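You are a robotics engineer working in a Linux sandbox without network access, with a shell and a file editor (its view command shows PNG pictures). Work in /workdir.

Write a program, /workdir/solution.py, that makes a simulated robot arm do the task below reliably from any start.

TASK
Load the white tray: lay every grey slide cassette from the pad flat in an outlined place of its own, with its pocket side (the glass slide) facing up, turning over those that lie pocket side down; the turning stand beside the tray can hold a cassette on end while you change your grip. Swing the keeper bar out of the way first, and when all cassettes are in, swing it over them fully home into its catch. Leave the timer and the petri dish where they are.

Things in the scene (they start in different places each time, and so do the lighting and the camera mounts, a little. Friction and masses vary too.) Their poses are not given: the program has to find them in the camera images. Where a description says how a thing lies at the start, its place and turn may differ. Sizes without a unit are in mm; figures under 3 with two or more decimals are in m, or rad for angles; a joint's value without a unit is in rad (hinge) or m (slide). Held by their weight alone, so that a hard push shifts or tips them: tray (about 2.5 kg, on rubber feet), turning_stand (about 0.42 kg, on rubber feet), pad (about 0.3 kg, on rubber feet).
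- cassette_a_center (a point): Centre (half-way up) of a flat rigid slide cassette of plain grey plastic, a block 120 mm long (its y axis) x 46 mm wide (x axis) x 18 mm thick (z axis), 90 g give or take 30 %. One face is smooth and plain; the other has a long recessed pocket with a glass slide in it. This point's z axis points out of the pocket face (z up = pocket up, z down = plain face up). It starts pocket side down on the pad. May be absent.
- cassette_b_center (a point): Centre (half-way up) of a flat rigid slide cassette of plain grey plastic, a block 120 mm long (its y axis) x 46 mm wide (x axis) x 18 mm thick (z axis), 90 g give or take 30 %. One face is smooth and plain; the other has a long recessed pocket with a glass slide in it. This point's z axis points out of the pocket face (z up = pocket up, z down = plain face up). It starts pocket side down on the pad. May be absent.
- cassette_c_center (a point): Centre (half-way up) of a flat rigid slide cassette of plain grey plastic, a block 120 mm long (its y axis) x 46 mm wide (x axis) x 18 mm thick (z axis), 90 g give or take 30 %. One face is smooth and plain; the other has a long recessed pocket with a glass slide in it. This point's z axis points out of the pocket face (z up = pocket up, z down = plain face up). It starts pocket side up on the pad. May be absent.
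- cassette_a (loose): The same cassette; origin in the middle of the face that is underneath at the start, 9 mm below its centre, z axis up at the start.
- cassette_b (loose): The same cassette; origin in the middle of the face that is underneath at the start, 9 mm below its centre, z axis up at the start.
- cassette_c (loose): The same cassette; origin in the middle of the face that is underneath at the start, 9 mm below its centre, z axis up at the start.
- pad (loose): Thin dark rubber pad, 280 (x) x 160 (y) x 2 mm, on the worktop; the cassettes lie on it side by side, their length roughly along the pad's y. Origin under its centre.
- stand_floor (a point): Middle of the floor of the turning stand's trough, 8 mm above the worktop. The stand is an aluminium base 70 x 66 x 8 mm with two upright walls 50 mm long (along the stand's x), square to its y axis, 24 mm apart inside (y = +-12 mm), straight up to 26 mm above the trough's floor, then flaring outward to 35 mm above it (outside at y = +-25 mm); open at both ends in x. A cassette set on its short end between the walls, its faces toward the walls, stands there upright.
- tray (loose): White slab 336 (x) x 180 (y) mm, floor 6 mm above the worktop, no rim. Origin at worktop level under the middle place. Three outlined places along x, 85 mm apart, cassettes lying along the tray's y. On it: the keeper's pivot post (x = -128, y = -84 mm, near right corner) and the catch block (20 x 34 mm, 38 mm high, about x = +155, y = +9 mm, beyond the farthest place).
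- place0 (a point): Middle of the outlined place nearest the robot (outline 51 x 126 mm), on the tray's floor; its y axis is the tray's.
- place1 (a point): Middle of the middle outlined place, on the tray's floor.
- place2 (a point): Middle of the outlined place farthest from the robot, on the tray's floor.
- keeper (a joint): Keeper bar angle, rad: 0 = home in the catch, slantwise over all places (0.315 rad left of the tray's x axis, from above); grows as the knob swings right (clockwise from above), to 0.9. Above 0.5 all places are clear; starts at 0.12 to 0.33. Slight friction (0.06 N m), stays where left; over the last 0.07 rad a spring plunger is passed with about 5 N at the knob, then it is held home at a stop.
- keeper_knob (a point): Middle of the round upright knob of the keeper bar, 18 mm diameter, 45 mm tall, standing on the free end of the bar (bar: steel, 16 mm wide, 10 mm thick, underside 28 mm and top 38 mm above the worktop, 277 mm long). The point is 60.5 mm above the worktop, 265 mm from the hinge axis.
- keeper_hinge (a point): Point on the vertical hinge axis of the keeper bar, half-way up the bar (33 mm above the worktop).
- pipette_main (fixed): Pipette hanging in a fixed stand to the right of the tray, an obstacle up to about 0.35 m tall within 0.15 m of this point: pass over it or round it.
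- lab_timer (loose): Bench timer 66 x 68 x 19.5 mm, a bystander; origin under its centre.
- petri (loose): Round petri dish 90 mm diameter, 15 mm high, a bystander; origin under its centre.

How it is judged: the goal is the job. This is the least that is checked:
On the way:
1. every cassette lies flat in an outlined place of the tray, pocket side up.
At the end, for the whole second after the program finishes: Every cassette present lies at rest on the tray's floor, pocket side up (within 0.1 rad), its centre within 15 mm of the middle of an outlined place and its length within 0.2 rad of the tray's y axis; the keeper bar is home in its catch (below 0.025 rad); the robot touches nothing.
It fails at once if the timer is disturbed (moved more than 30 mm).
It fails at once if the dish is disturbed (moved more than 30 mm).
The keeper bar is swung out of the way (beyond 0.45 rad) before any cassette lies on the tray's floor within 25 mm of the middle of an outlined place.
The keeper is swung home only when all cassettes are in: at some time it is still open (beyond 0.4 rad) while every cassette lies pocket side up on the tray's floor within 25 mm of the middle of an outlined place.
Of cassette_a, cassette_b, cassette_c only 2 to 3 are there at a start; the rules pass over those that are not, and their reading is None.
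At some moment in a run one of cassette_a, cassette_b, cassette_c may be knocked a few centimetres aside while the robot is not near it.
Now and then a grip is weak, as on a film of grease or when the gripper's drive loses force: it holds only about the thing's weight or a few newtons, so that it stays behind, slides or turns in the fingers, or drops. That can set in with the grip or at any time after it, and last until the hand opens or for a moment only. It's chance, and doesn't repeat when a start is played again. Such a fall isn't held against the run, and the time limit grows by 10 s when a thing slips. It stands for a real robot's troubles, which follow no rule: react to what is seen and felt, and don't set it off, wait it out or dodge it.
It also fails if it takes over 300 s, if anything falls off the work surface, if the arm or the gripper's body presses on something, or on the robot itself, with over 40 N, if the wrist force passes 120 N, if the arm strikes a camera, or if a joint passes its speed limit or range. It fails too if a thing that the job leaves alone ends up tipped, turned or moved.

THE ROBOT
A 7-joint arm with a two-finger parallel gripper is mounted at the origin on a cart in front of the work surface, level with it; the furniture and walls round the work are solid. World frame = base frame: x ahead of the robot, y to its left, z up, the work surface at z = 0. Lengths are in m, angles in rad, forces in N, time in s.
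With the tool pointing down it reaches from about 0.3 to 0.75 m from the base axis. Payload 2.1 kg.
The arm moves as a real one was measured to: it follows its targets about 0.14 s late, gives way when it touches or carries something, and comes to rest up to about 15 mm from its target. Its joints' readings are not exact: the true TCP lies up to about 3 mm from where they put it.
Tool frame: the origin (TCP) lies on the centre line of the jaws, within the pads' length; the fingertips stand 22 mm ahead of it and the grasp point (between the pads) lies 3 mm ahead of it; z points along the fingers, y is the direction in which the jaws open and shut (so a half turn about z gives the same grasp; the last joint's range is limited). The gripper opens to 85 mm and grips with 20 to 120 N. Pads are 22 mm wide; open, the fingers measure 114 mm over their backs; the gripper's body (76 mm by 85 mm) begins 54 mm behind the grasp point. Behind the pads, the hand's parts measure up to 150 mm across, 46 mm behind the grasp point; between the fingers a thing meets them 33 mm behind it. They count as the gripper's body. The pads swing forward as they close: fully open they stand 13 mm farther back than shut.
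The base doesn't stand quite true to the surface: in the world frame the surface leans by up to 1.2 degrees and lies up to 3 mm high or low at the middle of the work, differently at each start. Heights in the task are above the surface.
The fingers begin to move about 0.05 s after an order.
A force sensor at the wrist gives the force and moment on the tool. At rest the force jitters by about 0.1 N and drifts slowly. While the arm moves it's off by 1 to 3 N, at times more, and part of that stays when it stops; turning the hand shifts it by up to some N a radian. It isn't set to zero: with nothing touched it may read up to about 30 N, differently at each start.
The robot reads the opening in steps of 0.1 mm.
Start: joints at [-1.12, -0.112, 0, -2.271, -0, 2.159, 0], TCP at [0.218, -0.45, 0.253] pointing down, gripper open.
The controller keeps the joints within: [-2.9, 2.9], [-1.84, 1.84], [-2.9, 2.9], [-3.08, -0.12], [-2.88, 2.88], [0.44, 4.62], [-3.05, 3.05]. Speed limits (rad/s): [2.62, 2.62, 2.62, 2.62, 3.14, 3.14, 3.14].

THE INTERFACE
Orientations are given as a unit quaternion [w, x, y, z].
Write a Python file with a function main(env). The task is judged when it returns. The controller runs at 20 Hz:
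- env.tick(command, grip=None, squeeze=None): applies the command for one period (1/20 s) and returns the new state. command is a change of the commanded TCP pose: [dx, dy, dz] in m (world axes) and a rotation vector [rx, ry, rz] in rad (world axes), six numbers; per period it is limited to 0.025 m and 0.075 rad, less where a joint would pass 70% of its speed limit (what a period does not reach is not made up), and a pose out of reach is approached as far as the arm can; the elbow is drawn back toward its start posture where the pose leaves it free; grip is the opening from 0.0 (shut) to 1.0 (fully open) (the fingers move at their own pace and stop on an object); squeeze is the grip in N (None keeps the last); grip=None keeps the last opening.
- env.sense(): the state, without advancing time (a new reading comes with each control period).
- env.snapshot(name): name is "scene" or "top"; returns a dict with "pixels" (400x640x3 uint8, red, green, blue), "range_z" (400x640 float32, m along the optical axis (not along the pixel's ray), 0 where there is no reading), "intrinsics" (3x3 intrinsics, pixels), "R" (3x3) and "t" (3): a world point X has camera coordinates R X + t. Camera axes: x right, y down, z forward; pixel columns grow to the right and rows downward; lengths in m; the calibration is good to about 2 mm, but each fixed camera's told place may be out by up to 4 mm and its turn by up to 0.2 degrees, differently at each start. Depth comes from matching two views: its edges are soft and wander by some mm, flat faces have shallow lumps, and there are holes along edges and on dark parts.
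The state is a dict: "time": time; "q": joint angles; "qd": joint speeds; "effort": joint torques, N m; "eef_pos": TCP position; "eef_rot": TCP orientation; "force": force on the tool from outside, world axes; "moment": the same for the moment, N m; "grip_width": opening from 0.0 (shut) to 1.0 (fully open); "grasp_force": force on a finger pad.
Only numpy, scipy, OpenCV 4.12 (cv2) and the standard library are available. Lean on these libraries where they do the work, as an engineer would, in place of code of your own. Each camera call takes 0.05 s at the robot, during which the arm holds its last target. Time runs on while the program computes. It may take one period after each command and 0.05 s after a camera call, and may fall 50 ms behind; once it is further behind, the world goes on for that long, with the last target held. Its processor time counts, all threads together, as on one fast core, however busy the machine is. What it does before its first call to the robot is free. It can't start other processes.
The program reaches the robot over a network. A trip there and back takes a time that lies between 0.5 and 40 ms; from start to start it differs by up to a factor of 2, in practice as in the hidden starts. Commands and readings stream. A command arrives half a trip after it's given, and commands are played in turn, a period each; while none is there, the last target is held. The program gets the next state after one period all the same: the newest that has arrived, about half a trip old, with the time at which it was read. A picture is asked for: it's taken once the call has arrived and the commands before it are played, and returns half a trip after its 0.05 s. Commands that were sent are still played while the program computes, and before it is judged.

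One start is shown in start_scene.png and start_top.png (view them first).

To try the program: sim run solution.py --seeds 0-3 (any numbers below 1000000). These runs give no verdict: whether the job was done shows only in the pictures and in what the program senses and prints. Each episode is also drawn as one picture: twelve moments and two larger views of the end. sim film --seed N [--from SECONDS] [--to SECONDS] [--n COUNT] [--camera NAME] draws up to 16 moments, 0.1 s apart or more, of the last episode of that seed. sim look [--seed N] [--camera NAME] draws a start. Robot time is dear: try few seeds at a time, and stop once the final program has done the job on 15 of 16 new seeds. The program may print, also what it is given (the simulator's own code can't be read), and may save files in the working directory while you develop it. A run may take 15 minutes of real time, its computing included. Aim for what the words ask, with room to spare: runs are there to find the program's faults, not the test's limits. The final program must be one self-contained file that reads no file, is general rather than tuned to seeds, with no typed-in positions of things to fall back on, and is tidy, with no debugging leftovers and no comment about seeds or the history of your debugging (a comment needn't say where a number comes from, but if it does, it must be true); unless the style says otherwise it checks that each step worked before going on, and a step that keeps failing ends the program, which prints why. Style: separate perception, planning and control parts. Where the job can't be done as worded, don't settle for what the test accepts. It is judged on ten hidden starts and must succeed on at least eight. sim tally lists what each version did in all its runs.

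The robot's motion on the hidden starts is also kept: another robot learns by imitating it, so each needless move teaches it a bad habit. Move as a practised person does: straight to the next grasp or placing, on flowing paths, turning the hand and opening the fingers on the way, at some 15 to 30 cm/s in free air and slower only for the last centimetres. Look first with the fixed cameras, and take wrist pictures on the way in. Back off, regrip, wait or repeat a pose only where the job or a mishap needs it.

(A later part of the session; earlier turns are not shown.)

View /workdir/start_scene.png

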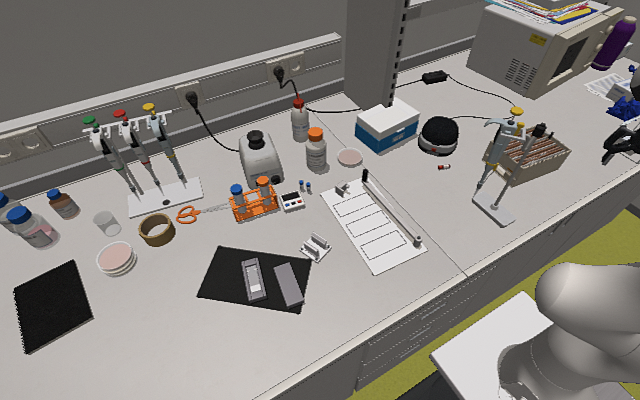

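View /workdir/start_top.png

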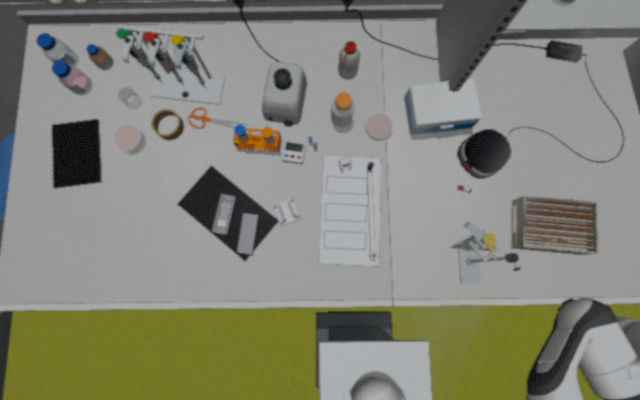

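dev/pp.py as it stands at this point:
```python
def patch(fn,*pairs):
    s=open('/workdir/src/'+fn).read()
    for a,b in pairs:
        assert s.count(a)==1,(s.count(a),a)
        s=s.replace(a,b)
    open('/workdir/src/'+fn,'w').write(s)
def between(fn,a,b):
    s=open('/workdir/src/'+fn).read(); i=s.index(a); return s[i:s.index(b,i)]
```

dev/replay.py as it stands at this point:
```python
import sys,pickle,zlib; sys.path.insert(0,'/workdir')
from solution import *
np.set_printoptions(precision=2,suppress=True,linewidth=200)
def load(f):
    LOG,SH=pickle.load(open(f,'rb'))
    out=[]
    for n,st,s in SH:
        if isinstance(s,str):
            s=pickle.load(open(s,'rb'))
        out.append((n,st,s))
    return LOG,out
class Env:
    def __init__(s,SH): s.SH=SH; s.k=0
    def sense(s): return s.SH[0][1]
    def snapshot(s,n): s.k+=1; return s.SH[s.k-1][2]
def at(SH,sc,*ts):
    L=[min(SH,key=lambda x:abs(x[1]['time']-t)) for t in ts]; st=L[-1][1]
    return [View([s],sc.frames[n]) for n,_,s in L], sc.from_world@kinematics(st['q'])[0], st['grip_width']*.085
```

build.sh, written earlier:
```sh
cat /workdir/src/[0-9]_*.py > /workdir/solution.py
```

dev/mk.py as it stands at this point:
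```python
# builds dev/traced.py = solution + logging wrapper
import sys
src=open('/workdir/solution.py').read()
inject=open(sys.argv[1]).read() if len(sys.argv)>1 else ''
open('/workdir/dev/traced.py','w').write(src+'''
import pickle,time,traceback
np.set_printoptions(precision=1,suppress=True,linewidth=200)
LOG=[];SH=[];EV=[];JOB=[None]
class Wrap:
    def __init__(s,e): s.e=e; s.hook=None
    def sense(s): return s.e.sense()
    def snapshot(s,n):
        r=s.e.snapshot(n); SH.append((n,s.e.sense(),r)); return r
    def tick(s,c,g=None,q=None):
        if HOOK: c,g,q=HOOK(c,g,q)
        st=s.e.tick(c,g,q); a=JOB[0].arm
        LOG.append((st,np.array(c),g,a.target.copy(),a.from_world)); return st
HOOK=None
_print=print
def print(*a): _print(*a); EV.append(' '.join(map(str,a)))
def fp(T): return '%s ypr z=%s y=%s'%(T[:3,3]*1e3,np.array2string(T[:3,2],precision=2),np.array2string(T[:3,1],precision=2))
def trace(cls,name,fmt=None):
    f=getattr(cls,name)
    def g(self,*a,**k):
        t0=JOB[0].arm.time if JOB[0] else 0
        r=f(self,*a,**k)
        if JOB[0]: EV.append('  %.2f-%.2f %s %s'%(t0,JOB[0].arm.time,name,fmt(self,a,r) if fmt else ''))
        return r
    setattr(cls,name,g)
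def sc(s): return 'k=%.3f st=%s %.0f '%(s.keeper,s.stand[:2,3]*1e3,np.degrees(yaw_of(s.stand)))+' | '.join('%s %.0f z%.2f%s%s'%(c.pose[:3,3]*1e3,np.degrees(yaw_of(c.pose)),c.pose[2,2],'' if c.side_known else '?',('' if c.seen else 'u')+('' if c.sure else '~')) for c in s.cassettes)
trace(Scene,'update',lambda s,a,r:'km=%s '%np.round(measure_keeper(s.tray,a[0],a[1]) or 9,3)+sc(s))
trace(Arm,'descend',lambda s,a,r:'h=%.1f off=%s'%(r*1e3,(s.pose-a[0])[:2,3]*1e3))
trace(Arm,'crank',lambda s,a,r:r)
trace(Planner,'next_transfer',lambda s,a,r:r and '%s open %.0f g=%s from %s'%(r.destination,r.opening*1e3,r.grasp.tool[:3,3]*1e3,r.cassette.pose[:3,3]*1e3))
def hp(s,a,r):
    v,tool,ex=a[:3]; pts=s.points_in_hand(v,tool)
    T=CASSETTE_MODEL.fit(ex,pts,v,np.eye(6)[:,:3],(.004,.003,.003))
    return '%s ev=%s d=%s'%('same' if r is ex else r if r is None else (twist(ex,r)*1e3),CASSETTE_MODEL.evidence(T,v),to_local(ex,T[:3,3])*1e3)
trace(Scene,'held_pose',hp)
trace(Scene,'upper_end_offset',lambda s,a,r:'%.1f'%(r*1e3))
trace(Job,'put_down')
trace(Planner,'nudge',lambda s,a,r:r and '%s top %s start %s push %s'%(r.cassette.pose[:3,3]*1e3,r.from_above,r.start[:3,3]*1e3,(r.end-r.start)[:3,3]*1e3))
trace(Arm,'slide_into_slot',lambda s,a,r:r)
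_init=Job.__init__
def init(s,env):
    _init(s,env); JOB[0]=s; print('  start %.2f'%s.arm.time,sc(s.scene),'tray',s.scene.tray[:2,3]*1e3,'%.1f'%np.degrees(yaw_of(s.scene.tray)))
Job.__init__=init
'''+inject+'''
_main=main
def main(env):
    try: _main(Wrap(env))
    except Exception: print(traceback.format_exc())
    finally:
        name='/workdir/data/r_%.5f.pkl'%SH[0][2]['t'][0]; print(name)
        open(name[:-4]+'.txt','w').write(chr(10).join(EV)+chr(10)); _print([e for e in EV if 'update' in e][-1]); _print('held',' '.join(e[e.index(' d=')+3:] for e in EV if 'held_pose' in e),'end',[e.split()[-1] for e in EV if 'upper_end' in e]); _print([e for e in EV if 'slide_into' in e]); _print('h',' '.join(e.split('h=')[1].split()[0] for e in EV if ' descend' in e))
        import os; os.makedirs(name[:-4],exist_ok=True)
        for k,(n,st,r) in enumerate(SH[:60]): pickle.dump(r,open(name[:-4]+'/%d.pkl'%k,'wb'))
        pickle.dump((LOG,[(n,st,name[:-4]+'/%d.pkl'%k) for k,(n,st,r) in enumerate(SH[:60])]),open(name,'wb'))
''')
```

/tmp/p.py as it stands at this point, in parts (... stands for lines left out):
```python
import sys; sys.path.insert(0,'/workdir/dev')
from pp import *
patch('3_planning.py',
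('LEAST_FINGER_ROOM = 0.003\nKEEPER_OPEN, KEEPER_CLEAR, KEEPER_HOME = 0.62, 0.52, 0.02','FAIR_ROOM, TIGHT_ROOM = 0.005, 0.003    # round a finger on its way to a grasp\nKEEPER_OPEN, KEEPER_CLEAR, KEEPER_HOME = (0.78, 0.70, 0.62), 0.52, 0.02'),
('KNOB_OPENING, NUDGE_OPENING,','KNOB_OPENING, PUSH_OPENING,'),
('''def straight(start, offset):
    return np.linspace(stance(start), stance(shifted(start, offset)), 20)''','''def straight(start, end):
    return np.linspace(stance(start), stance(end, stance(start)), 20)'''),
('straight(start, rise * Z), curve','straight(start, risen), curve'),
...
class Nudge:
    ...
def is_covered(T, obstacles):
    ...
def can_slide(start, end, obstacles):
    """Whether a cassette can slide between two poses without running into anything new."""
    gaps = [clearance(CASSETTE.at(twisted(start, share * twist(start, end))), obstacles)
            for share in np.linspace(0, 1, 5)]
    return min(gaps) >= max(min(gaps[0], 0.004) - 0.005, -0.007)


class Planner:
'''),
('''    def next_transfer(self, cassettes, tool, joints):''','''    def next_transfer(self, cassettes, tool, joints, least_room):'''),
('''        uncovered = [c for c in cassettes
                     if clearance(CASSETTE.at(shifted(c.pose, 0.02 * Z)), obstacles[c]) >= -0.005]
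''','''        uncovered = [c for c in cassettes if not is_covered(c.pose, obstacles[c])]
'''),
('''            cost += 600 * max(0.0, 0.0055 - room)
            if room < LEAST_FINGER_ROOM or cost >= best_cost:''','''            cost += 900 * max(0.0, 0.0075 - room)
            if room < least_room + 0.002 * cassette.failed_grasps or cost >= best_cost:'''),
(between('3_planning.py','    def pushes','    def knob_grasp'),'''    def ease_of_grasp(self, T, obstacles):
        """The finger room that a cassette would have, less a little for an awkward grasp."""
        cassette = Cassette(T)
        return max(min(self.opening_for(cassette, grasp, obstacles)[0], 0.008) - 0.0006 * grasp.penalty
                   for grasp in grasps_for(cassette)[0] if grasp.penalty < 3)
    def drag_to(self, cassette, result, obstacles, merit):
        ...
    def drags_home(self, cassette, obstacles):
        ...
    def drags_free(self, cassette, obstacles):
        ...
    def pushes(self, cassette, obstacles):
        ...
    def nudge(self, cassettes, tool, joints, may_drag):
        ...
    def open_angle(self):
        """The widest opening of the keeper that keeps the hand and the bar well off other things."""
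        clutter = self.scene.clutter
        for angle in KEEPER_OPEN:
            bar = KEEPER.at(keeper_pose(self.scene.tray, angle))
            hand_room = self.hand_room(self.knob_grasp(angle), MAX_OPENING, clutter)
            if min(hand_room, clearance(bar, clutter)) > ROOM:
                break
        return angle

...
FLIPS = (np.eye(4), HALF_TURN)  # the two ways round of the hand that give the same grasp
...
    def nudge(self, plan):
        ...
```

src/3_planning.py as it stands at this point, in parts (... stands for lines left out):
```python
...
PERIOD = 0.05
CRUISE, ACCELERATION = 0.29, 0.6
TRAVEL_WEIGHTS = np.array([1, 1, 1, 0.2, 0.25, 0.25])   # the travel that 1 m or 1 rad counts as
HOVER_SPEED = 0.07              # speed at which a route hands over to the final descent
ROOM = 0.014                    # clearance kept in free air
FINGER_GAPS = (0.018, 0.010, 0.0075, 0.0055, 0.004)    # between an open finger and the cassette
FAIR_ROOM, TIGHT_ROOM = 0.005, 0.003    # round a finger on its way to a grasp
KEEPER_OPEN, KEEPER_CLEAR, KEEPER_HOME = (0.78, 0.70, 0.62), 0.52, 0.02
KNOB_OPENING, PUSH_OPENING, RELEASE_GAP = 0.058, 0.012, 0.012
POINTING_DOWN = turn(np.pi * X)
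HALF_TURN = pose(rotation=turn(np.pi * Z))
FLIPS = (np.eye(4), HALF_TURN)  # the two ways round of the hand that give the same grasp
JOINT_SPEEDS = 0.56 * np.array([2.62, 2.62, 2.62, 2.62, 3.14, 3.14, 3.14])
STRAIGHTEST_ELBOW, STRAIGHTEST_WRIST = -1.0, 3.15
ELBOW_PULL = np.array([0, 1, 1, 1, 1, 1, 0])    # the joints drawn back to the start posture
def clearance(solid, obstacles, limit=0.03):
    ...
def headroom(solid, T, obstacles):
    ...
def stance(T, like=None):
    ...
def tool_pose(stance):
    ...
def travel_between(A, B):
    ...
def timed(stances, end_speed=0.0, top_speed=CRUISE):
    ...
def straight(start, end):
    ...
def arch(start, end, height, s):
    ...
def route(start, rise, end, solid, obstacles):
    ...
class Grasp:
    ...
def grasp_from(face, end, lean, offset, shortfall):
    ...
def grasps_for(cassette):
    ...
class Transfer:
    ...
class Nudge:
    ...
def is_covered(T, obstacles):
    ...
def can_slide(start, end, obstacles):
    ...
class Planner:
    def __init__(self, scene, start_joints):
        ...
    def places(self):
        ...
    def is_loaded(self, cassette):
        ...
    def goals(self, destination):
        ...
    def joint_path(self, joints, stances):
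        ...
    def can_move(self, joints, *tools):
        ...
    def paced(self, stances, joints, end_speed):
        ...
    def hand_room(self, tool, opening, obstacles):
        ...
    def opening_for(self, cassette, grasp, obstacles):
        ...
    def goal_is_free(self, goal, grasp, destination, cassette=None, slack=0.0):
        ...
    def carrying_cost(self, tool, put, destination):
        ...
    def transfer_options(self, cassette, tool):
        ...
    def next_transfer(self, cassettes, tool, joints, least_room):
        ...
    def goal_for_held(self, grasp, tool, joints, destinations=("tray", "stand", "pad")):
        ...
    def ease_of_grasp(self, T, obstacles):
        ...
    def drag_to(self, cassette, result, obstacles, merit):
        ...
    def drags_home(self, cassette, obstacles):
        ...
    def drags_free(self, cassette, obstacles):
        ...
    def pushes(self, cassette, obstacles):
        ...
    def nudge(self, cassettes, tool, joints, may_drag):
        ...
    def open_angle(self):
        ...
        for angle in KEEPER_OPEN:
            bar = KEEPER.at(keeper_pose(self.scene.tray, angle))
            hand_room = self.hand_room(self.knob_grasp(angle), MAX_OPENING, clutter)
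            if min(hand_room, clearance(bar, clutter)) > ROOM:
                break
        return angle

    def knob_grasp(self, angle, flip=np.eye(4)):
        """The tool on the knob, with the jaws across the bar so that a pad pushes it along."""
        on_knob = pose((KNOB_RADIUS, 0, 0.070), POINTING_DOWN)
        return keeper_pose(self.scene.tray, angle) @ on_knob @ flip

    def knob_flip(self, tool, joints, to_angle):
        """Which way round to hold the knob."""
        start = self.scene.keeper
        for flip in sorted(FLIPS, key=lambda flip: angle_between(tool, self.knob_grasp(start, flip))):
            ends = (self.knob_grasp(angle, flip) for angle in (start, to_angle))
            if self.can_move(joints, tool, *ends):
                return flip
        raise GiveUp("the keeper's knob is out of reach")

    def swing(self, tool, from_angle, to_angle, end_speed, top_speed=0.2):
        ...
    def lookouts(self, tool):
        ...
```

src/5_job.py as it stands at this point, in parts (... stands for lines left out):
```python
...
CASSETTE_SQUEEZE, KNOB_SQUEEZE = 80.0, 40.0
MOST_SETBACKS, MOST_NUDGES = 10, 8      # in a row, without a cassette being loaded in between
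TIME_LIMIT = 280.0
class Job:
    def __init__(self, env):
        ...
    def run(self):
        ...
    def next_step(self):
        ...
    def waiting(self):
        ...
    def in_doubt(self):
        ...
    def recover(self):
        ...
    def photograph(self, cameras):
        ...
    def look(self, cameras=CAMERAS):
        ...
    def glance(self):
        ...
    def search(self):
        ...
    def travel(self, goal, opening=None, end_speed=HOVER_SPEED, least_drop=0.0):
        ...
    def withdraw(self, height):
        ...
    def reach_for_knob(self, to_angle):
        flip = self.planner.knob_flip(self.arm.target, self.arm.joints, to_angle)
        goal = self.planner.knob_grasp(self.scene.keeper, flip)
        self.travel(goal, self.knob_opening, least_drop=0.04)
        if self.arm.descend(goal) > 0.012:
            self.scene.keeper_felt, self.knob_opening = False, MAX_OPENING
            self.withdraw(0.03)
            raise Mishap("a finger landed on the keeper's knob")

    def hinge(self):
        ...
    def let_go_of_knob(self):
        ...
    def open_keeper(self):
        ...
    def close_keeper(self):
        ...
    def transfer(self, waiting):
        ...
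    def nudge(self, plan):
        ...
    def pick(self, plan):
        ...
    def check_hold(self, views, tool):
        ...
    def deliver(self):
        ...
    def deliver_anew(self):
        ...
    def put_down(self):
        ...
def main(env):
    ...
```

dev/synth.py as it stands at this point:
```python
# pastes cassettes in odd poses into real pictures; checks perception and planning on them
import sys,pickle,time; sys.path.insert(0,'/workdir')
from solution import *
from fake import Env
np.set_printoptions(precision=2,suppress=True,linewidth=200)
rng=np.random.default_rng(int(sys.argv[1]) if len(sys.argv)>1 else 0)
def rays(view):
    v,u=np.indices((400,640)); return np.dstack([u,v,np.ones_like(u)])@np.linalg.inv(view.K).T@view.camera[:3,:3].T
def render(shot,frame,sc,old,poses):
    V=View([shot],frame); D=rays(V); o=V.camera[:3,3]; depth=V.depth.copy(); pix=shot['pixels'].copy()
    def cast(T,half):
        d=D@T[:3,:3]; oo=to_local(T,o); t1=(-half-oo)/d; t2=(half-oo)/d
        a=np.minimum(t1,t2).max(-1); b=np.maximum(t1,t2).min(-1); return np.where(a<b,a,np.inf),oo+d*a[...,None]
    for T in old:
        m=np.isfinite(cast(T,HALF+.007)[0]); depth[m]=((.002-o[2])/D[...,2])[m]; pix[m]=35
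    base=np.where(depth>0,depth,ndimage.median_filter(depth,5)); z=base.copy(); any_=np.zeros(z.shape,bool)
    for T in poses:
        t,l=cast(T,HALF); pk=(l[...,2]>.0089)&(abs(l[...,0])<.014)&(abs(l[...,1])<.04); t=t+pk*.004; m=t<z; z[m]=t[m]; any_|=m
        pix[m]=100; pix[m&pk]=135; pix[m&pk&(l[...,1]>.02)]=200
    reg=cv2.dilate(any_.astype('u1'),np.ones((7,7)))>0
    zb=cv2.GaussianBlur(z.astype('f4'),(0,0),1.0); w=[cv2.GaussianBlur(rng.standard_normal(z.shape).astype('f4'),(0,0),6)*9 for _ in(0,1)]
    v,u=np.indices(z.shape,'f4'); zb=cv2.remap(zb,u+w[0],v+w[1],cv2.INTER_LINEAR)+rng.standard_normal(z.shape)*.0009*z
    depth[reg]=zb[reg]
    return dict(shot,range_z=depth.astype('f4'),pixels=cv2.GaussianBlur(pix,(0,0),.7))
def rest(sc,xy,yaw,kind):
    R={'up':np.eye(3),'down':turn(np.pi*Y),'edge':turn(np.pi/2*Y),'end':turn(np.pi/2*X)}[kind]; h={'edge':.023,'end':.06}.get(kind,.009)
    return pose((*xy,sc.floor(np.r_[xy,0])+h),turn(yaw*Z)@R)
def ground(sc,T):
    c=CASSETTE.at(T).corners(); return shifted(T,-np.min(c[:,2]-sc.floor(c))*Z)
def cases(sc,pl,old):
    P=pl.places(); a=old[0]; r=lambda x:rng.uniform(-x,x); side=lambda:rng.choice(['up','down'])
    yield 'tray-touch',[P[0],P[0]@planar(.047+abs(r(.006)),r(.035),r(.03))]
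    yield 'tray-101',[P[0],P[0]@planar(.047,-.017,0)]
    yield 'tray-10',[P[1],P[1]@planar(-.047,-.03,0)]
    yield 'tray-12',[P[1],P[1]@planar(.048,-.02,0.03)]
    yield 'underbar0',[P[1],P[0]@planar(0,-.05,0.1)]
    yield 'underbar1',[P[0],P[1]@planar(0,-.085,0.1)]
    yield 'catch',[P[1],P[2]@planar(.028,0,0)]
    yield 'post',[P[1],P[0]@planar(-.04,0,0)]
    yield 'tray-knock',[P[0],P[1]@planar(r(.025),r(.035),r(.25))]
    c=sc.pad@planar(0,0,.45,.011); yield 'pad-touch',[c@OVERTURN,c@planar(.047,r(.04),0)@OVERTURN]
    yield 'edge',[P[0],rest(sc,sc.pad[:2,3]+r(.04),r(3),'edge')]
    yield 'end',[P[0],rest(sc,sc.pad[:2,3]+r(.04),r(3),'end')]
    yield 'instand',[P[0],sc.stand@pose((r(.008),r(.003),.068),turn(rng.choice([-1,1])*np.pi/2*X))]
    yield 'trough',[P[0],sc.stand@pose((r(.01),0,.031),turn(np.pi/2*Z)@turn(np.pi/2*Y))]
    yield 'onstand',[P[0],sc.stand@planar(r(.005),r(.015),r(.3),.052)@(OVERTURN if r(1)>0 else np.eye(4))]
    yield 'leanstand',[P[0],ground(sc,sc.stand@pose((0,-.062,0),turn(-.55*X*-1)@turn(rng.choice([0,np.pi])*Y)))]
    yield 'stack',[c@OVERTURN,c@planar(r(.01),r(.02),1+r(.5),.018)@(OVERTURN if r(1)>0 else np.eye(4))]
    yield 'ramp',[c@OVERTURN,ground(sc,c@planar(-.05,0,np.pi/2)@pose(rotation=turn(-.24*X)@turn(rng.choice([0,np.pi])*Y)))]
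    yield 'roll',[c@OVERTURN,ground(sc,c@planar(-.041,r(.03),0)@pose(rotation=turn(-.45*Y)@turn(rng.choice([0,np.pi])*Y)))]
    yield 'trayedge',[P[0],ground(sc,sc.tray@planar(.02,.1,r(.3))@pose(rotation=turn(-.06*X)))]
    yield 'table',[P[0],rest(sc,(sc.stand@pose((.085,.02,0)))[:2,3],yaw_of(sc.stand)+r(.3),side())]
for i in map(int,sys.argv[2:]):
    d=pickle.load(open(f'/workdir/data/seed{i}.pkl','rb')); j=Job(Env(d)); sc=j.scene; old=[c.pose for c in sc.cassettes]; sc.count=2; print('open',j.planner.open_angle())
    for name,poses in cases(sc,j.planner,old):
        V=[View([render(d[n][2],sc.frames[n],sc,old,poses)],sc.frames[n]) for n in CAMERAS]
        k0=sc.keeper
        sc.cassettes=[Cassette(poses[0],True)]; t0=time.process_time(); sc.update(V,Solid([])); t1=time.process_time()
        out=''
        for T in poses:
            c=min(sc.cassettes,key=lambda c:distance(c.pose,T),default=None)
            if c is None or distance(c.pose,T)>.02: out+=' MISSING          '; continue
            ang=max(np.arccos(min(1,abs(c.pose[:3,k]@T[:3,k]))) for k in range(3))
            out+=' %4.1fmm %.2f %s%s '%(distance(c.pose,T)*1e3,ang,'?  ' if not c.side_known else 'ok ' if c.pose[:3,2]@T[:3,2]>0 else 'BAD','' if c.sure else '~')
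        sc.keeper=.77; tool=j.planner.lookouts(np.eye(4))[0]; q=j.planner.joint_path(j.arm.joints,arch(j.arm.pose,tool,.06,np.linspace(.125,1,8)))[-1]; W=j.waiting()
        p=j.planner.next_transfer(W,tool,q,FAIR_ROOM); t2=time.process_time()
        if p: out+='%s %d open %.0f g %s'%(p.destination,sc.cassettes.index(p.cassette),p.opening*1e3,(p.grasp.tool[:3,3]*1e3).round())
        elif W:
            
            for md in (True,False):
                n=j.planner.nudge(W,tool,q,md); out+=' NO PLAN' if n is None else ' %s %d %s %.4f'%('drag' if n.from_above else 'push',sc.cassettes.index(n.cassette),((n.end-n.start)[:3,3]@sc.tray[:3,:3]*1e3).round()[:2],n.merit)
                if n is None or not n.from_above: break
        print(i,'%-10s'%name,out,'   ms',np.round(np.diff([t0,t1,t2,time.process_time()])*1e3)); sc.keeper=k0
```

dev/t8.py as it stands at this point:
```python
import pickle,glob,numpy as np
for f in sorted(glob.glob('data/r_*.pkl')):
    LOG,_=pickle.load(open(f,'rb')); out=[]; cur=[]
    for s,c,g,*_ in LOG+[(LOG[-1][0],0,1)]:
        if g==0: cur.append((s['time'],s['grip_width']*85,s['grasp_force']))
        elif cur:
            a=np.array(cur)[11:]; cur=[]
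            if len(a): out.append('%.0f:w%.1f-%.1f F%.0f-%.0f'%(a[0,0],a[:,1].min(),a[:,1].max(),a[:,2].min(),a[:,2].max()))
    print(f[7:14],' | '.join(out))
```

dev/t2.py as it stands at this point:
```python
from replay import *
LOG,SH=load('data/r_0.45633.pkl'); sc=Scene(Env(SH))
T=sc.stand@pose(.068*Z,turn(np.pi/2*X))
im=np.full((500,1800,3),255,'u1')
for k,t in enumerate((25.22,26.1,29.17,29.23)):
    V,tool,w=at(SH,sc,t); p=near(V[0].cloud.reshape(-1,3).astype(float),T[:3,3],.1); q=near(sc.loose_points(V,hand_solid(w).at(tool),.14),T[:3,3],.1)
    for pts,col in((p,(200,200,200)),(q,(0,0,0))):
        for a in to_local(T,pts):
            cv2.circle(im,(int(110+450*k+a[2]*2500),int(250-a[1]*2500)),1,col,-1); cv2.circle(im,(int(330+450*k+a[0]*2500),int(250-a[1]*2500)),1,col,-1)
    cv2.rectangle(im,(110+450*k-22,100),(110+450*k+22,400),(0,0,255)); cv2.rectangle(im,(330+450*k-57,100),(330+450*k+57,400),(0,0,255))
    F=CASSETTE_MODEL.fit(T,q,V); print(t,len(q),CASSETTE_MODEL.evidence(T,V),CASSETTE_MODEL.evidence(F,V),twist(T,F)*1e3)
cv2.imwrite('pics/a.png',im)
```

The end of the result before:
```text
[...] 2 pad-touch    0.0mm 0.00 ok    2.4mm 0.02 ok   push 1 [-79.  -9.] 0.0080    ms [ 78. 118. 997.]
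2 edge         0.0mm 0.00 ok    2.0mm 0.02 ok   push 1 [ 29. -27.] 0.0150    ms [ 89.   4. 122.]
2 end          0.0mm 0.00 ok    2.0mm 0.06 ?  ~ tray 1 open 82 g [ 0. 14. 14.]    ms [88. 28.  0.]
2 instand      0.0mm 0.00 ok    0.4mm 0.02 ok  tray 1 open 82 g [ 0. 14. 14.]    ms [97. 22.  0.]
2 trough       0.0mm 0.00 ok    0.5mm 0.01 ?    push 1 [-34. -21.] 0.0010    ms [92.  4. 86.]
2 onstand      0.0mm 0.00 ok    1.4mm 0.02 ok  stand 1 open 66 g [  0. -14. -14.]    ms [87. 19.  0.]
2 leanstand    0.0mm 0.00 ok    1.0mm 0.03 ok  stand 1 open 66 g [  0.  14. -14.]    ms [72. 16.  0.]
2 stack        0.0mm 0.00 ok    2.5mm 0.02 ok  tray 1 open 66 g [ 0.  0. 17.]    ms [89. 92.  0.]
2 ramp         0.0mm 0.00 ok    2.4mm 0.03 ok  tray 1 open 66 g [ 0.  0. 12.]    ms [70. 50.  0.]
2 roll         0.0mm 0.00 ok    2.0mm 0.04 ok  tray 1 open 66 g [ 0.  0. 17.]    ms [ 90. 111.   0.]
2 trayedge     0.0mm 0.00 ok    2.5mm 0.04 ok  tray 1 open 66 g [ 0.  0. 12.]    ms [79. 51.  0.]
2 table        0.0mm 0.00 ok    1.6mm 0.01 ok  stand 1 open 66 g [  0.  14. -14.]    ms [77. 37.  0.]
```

```bash
cd /workdir && export OMP_NUM_THREADS=1 OPENBLAS_NUM_THREADS=1 && cat > /tmp/p.py <<'E'
import sys; sys.path.insert(0,'/workdir/dev')
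from pp import *
patch('3_planning.py',
('''    return min(gaps) >= max(min(gaps[0], 0.004) - 0.005, -0.007)''','''    return min(gaps) >= min(gaps[0], 0.004) - 0.005 and gaps[-1] > -0.007'''),
('''        return max(min(self.opening_for(cassette, grasp, obstacles)[0], 0.008) - 0.0006 * grasp.penalty
                   for grasp in grasps_for(cassette)[0] if grasp.penalty < 3)''','''        grasps = [grasp for grasp in grasps_for(cassette)[0] if grasp.penalty < 3]
        rooms = [self.opening_for(cassette, grasp, obstacles)[0] for grasp in grasps]
        return max(min(room, 0.008) - 0.0006 * grasp.penalty for grasp, room in zip(grasps, rooms))'''),
('The widest opening of the keeper that keeps the hand and the bar well off other things.','The widest opening of the keeper that keeps the hand and the bar off other things.'),
('''        start = self.scene.keeper
        for flip in sorted(FLIPS, key=lambda flip: angle_between(tool, self.knob_grasp(start, flip))):
            ends = (self.knob_grasp(angle, flip) for angle in (start, to_angle))
            if self.can_move(joints, tool, *ends):
''','''        start, end = self.knob_grasp(self.scene.keeper), self.knob_grasp(to_angle)
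        for flip in sorted(FLIPS, key=lambda flip: angle_between(tool, start @ flip)):
            if self.can_move(joints, tool, start @ flip, end @ flip):
'''),
('def knob_grasp(self, angle, flip=np.eye(4)):','def knob_grasp(self, angle):'),('@ on_knob @ flip','@ on_knob'))
patch('5_job.py',('knob_grasp(self.scene.keeper, flip)','knob_grasp(self.scene.keeper) @ flip'))
E
python3 /tmp/p.py && sh dev/build.sh && sed -i "s/planar(.028,0,0)/planar(.023,0,0)/" dev/synth.py && python3 dev/synth.py 3 0 2 4 6| grep -i "open 0\|tray-\|under\|catch\|PLAN\|MISS"; python3 dev/mk.py && sim run dev/traced.py --seeds 100-102
```

```text
open 0.78
0 tray-touch   0.0mm 0.00 ok    1.7mm 0.00 ok   drag 1 [32. 19.] -0.0371 push 1 [  1. -40.] 0.0048    ms [ 85. 249. 200.]
0 tray-101     0.0mm 0.00 ok    2.0mm 0.02 ok   drag 1 [36. 18.] -0.0402 push 1 [ -1. -40.] 0.0051    ms [ 55. 243. 189.]
0 tray-10      0.0mm 0.00 ok    1.3mm 0.00 ok   drag 1 [-38.  31.] -0.0492 NO PLAN    ms [ 91. 254.  67.]
0 tray-12      0.0mm 0.00 ok    1.8mm 0.04 ok   drag 1 [32. 20.] -0.0377 push 1 [  6. -80.] 0.0078    ms [ 72. 207. 746.]
0 underbar0    0.0mm 0.00 ok    0.6mm 0.02 ok   drag 1 [-0. 51.] -0.0506 NO PLAN    ms [73.  3. 59.]
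0 underbar1    0.0mm 0.00 ok    2.2mm 0.02 ok   drag 1 [-2. 86.] -0.0856 NO PLAN    ms [81.  4. 74.]
0 catch        0.0mm 0.00 ok    1.4mm 0.01 ok  tray 1 open 66 g [ 0. 32. 12.]    ms [47. 79.  0.]
0 tray-knock   0.0mm 0.00 ok    1.5mm 0.00 ok  tray 1 open 66 g [ 0.  0. 12.]    ms [81. 36.  0.]
open 0.78
2 tray-touch   0.0mm 0.00 ok    2.5mm 0.01 ok   drag 1 [32. -6.] -0.0328 push 1 [  0. -40.] -0.0019    ms [ 74. 232. 321.]
2 tray-101     0.0mm 0.00 ok    2.6mm 0.00 ok   drag 1 [36. 18.] -0.0398 push 1 [ -0. -40.] -0.0022    ms [ 77. 217. 207.]
2 tray-10      4.3mm 0.09 ok    0.7mm 0.02 ok   drag 1 [-39.  30.] -0.0486 NO PLAN    ms [ 51. 264.  48.]
2 tray-12      0.0mm 0.00 ok    0.1mm 0.01 ok   drag 1 [34. 20.] -0.0393 push 1 [  2. -80.] 0.0082    ms [ 78. 217. 789.]
2 underbar0    0.0mm 0.00 ok    1.1mm 0.01 ok   drag 1 [-1. 51.] -0.0508 NO PLAN    ms [67.  4. 60.]
2 underbar1    0.0mm 0.00 ok   MISSING              ms [127.   3.   0.]
2 catch        0.0mm 0.00 ok    1.8mm 0.01 ok  tray 1 open 66 g [ 0. 32. 12.]    ms [80. 75.  0.]
2 tray-knock   0.0mm 0.00 ok    2.6mm 0.02 ok  tray 1 open 66 g [ 0.  0. 12.]    ms [72. 31.  0.]
open 0.78
4 tray-touch   0.0mm 0.00 ok    2.0mm 0.02 ok   drag 1 [ 32. -24.] -0.0403 push 1 [-0. 80.] 0.0082    ms [ 79. 222. 705.]
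4 tray-101     0.0mm 0.00 ok    2.5mm 0.01 ok   drag 1 [36. 19.] -0.0405 push 1 [  0. -40.] 0.0038    ms [ 73. 204. 196.]
4 tray-10      3.1mm 0.10 ok    0.6mm 0.04 ok   drag 1 [-40.  30.] -0.0490 NO PLAN    ms [ 81. 256.  43.]
4 tray-12      0.0mm 0.00 ok    2.8mm 0.11 ok   drag 1 [31. 20.] -0.0374 push 1 [-13.  99.] 0.0072    ms [ 89. 238. 830.]
4 underbar0    0.0mm 0.00 ok    3.0mm 0.02 ok   drag 1 [-1. 53.] -0.0529 NO PLAN    ms [73.  4. 58.]
4 underbar1    0.0mm 0.00 ok    1.0mm 0.01 ok   drag 1 [-1. 86.] -0.0858 NO PLAN    ms [47.  4. 77.]
4 catch        0.0mm 0.00 ok    1.8mm 0.01 ok  tray 1 open 66 g [  0. -32.  12.]    ms [46. 83.  0.]
4 tray-knock   0.0mm 0.00 ok    1.4mm 0.01 ok  tray 1 open 57 g [ 0.  0. 12.]    ms [73. 55.  0.]
open 0.78
6 tray-touch   0.0mm 0.00 ok    1.0mm 0.01 ok   drag 1 [ 32. -21.] -0.0380 push 1 [ 1. 80.] 0.0082    ms [ 41. 189. 608.]
6 tray-101     0.0mm 0.00 ok    4.5mm 0.06 ok   drag 1 [34. 18.] -0.0381 push 1 [  2. -40.] 0.0052    ms [ 39. 185. 159.]
6 tray-10      4.8mm 0.09 ok    1.0mm 0.02 ok   NO PLAN    ms [ 42. 184. 152.]
6 tray-12      0.0mm 0.00 ok    2.9mm 0.01 ok   drag 1 [31. 19.] -0.0367 push 1 [  2. -80.] 0.0082    ms [ 70. 191. 708.]
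6 underbar0    0.0mm 0.00 ok    1.6mm 0.03 ok   drag 1 [ 0. 52.] -0.0516 NO PLAN    ms [82.  4. 59.]
6 underbar1    0.0mm 0.00 ok    1.8mm 0.02 ok   drag 1 [-1. 86.] -0.0862 NO PLAN    ms [74.  4. 73.]
6 catch        0.0mm 0.00 ok    1.0mm 0.02 ok  tray 1 open 66 g [ 0. 32. 12.]    ms [47. 89.  0.]
6 tray-knock   0.0mm 0.00 ok    1.3mm 0.01 ok  tray 1 open 66 g [ 0.  0. 12.]    ms [48. 32.  0.]
seed 100: ran (57.93 s, 1.39 s of it while the program computed)
  peaks (forces smoothed over 0.04 s; joint_speed as a share of its limit): {'wrist_N': 9.42, 'joint_speed': 0.56}
  printed:
      start 0.57 k=0.152 st=[460.9 207.1] 43 [429.  463.1  11. ] -82 z-1.00 | [398.8 370.7  11. ] -77 z-1.00 | [367.2 292.   11. ] 93 z1.00 tray [529.8  26.8] -3.6
    11.4 s: a finger landed on something
    Done: every cassette is in the tray and the keeper is home.
    /workdir/data/r_0.45431.pkl
      56.52-56.52 update km=-0.005 k=-0.005 st=[460.9 207.1] 43 [446.3  26.2  15. ] -3 z1.00 | [529.8  19.1  15. ] 175 z1.00 | [607.9  17.6  15. ] 176 z1.00
    held [-7.   3.8  2.2] [-3.7 -0.8  2.2] [ 6.5 -1.7  2.5] [0.7 7.1 2.2] [-0.5  6.9 -2.1] end ['3.9', '0.6']
    ['  18.38-18.82 slide_into_slot True', '  33.87-34.57 slide_into_slot True']
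    h 1.3 9.8 1.1 -2.5 0.5 -5.2 1.4 -3.9 0.8 -4.9 0.8 -0.3 1.5
seed 101: ran (59.42 s, 1.35 s of it while the program computed)
  peaks (forces smoothed over 0.04 s; joint_speed as a share of its limit): {'wrist_N': 8.68, 'joint_speed': 0.57}
  printed:
      start 0.57 k=0.153 st=[485.9 204.2] 24 [479.6 531.4  11. ] -89 z-1.00 | [408.3 370.9  11. ] 92 z1.00 | [448.1 451.8  11. ] -84 z-1.00 tray [552.9  12.8] 1.4
    46.0 s: a cassette cannot be grasped where it lies; nudging it
    Done: every cassette is in the tray and the keeper is home.
    /workdir/data/r_0.46049.pkl
      57.97-57.97 update km=-0.014 k=-0.014 st=[485.9 204.2] 24 [468.7  10.2  15. ] -179 z1.00 | [552.9  12.8  15. ] 1 z1.00 | [636.7  12.8  15. ] 1 z1.00
    held [-1.5  5.  -1.9] [0.2 2.2 1.3] [ 0.8 -0.4 -1.9] [-0.8 -0.  -0.1] [-0.7  0.8 -0.4] end ['0.2', '0.9']
    []
    h 1.2 1.3 -1.1 1.2 -3.1 0.9 -3.3 1.0 -3.6 0.9 -4.1 0.5 1.0
seed 102: ran (63.35 s, 1.97 s of it while the program computed)
  peaks (forces smoothed over 0.04 s; joint_speed as a share of its limit): {'wrist_N': 8.93, 'joint_speed': 0.58}
  printed:
      start 0.57 k=0.255 st=[467.8 286. ] 25 [428.4 468.   11. ] -91 z-1.00 | [377.4 381.4  11. ] 93 z1.00 | [466.1 540.3  11. ] -92 z-1.00 tray [527.2  55.1] -3.4
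    14.3 s: a cassette cannot be grasped where it lies; nudging it
    Done: every cassette is in the tray and the keeper is home.
    /workdir/data/r_0.46903.pkl
      61.94-61.94 update km=-0.006 k=-0.006 st=[467.8 286. ] 25 [443.5  59.4  15. ] 176 z1.00 | [528.1  53.9  15. ] -3 z1.00 | [610.7  48.7  15. ] -3 z1.00
    held [-0.9  6.7 -2. ] [-0.5  1.6  2.1] [ 3.7 -0.  -0.2] [ 0.1 -0.6  7.2] [ 0.6 -0.5 -1.4] end ['4.0', '5.9']
    ['  30.23-30.77 slide_into_slot True']
    h 1.4 1.0 -1.7 0.9 1.0 -4.1 1.0 -3.7 0.3 -1.8 1.0 -3.2 1.1
seed 100 drawn, picture: /workdir/pics/film_46_100.png
seed 101 drawn, picture: /workdir/pics/film_46_101.png
seed 102 drawn, picture: /workdir/pics/film_46_102.png
3 run
```

```bash
cd /workdir && export OMP_NUM_THREADS=1 OPENBLAS_NUM_THREADS=1 && sed -n 2,12p data/r_0.45431.txt | cut -c1-180; cat > dev/t9.py <<'E'
from replay import *
import glob,os
tiles=[]
for f in sorted(glob.glob('data/r_*.pkl'),key=os.path.getmtime)[-12:]:
    LOG,SH=load(f); sc=Scene(Env(SH))
    V0=View([SH[0][2],SH[1][2]],sc.frames['scene']); tray=refine_tray(sc.tray,V0)
    n,st,s=[x for x in SH if x[0]=='scene'][-2]; V=View([s],sc.frames[n])
    g=Grid(np.array([[-.125,.125],[-.085,.085]]),.0006); im=cv2.cvtColor(V.brightness(to_bench(tray,g.centres(.024))).astype('u1'),cv2.COLOR_GRAY2BGR)
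    for x in PLACES_X:
        a=((np.array([x-.023,-.06])-g.origin)/g.cell).astype(int)[::-1]; b=((np.array([x+.023,.06])-g.origin)/g.cell).astype(int)[::-1]; cv2.rectangle(im,tuple(a.tolist()),tuple(b.tolist()),(0,0,255),1)
    cv2.putText(im,f[9:14],(0,12),0,.5,(255,0,0)); tiles.append(im); print(f,to_local(sc.tray,tray[:3,3])*1e3, to_local(tray,V.camera[:3,3]))
cv2.imwrite('pics/a.png',np.vstack([np.hstack(tiles[i:i+4]) for i in range(0,12,4)]))
E
python3 dev/t9.py
```

View /workdir/pics/a.png

```text
  4.55-5.40 descend h=1.3 off=[ 0.4 -1.7]
  5.80-7.20 crank False
  7.35-7.35 update km=0.729 k=0.684 st=[460.9 207.1] 43 [429.  463.1  11. ] -82 z-1.00 | [398.8 370.7  11. ] -77 z-1.00 | [367.2 292.   11. ] 93 z1.00
  7.35-7.35 next_transfer stand open 66 g=[  0.  -13.9 -14.5] from [398.8 370.7  11. ]
  10.36-10.36 update km=9 k=0.684 st=[460.9 207.1] 43 [429.  463.1  11. ] -82 z-1.00 | [398.8 370.7  11. ] -77 z-1.00 | [407.1 306.6  11. ] 95 z1.00
  10.36-10.93 descend h=9.8 off=[ 0.5 -1.8]
11.4 s: a finger landed on something
  11.53-11.53 update km=0.703 k=0.684 st=[460.9 207.1] 43 [429.  463.1  11. ] -82 z-1.00 | [399.  371.8  11. ] -76 z-1.00 | [407.1 306.6  11. ] 95 z1.00
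  11.53-11.53 next_transfer stand open 66 g=[  0.   13.9 -14.5] from [429.  463.1  11. ]
  13.88-13.88 update km=0.708 k=0.684 st=[460.9 207.1] 43 [429.  463.1  11. ] -82 z-1.00 | [398.3 371.8  11. ] -75 z-1.00 | [407.1 306.6  11. ] 95 z1.00
  13.88-14.68 descend h=1.1 off=[-0.2 -0.5]
data/r_0.45526.pkl [-0.5   1.93  0.  ] [-0.44  0.47  0.85]
data/r_0.45293.pkl [-0.45 -0.03  0.  ] [-0.48  0.51  0.84]
data/r_0.45645.pkl [-0.43  0.03  0.  ] [-0.5   0.44  0.86]
data/r_0.46358.pkl [-0.47  0.03  0.  ] [-0.44  0.5   0.84]
data/r_0.45294.pkl [ 0.06 -0.01  0.  ] [-0.49  0.42  0.84]
data/r_0.47414.pkl [ 0.46 -0.01  0.  ] [-0.45  0.47  0.84]
data/r_0.44817.pkl [ 0.46 -0.02  0.  ] [-0.53  0.54  0.84]
data/r_0.46092.pkl [0.49 0.07 0.  ] [-0.44  0.46  0.86]
data/r_0.45838.pkl [ 0.46 -0.01  0.  ] [-0.46  0.49  0.86]
data/r_0.46049.pkl [-0.5 -0.   0. ] [-0.48  0.5   0.87]
data/r_0.46903.pkl [0.47 0.   0.  ] [-0.5   0.42  0.87]
data/r_0.45431.pkl [ 0.38 -0.02  0.  ] [-0.49  0.45  0.87]
```

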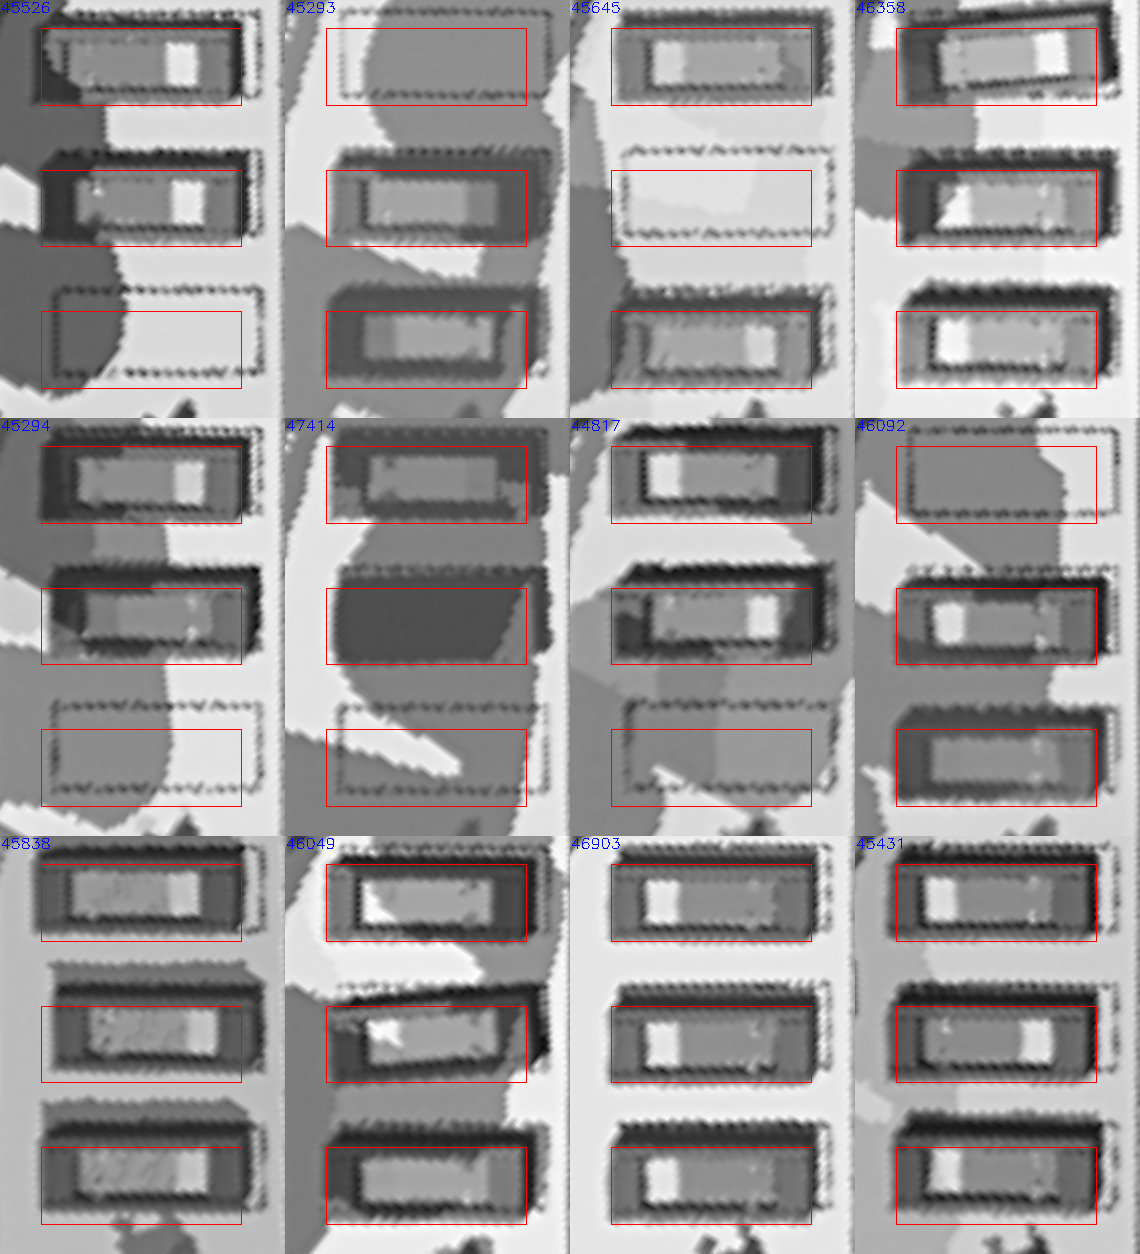

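```bash
cd /workdir && export OMP_NUM_THREADS=1 OPENBLAS_NUM_THREADS=1 && cat > dev/t10.py <<'E'
from replay import *
LOG,SH=load('data/r_0.47414.pkl'); sc=Scene(Env(SH)); tiles=[]
for n,st,s in SH:
    if st['time']<27.5: continue
    V=View([s],sc.frames[n])
    T=planar(.4652,.343,np.radians(51),.011) if st['time']<30 else planar(.546,.0693,np.radians(4),.015)
    r=pocket_cues(T@pose(HALF[2]*Z),V); print(n,st['time'],r,pocket_side(T,[V]))
    g=Grid(np.array([[-.05,.05],[-.08,.08]]),.0005); im=V.brightness(to_bench(T,g.centres(.009))).astype('u1'); cv2.putText(im,'%.1f %s'%(st['time'],n),(0,12),0,.45,255); tiles.append(im)
while len(tiles)%4: tiles.append(0*tiles[0])
cv2.imwrite('pics/a.png',np.vstack([np.hstack(tiles[i:i+4]) for i in range(0,len(tiles),4)]))
E
python3 dev/t10.py
```

View /workdir/pics/a.png

```text
scene 28.0 (np.float64(1.0), np.float32(1.301675), np.float64(-0.0008175057568624033)) 1.0
top 28.0583 (np.float64(0.8518518518518519), np.float32(1.3626575), np.float64(0.00025782351703417916)) 1.0
scene 29.4833 (np.float64(0.5555555555555556), np.float32(1.0214047), np.float64(-0.0016999430632824715)) 0
scene 32.6417 (0.0, 0.0, 0.0) 0
scene 33.7917 (np.float64(0.48148148148148145), np.float32(1.0226938), np.float64(-0.00046895254214464414)) 0
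scene 37.0583 (np.float64(1.0), np.float32(1.0143319), np.float64(-0.001697323262818335)) -1.0
top 37.1083 (np.float64(1.0), np.float32(1.0246282), np.float64(-0.001102351157914222)) -1.0
scene 40.7667 (np.float64(0.8148148148148148), np.float32(1.1114109), np.float64(-0.0009003518189533265)) 0
top 40.8167 (0.0, 0.0, 0.0) 0
```

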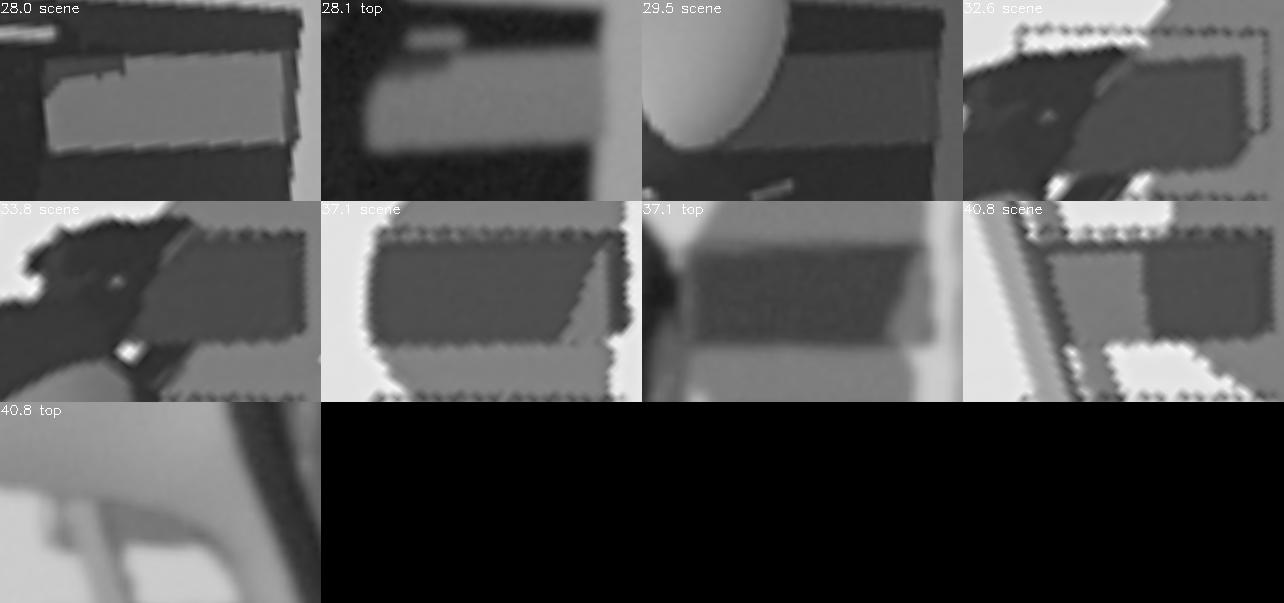

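```bash
cd /workdir && export OMP_NUM_THREADS=1 OPENBLAS_NUM_THREADS=1 && cat > dev/t11.py <<'E'
from replay import *
import glob,re
D=[]
for f in sorted(glob.glob('data/r_*.pkl')):
    LOG,SH=load(f); sc=Scene(Env(SH)); pl=Planner(sc,np.zeros(7))
    for k,(n,st,s) in enumerate(SH):
        V=View([s],sc.frames[n]); pts=V.points(.012,.035)
        cand=[(c.pose,int(round(c.pose[2,2]))) for c in sc.cassettes]+[(T,1) for T in pl.places()]
        if '47414' in f:
            cand[-2]=(cand[-2][0],-1)
            if st['time']>27: cand=cand[2:]+[(planar(.4652,.343,np.radians(51),.011),-1)]
        for T0,truth in cand:
            if sum(CASSETTE_MODEL.evidence(T0,[V]))<70: continue
            T=CASSETTE_MODEL.fit(T0,pts,[V],sliding(T0))
            if not is_cassette(T,[V]) or distance(T,T0)>.012 or angle_between(T,T0)>.2: continue
            if T[2,2]<0: T=T@OVERTURN
            if pocket_cues(T@pose(HALF[2]*Z),V)[0]: D.append((f,k,n,st['time'],T,truth,sc.frames[n]))
pickle.dump(D,open('data/faces.pk','wb')); print(len(D),sum(d[5]<0 for d in D))
rng=np.random.default_rng(0); tiles=[]
for truth in (1,-1):
  L=[d for d in D if d[5]==truth]
  for i in rng.choice(len(L),18,replace=False):
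    f,k,n,t,T,_,fr=L[i]; s=pickle.load(open(f[:-4]+'/%d.pkl'%k,'rb')); V=View([s],fr)
    g=Grid(np.array([[-.035,.035],[-.07,.07]]),.0007); u,v,_=V.project(to_bench(T,g.centres(.009)))
    im=cv2.remap(s['pixels'],u.astype('f4'),v.astype('f4'),1)[...,::-1].copy(); cv2.putText(im,n,(0,10),0,.4,(0,0,255)); tiles.append(im)
cv2.imwrite('pics/a.png',np.vstack([np.hstack(tiles[i:i+6]) for i in range(0,36,6)]))
E
python3 dev/t11.py
```

View /workdir/pics/a.png

```text
710 277
```

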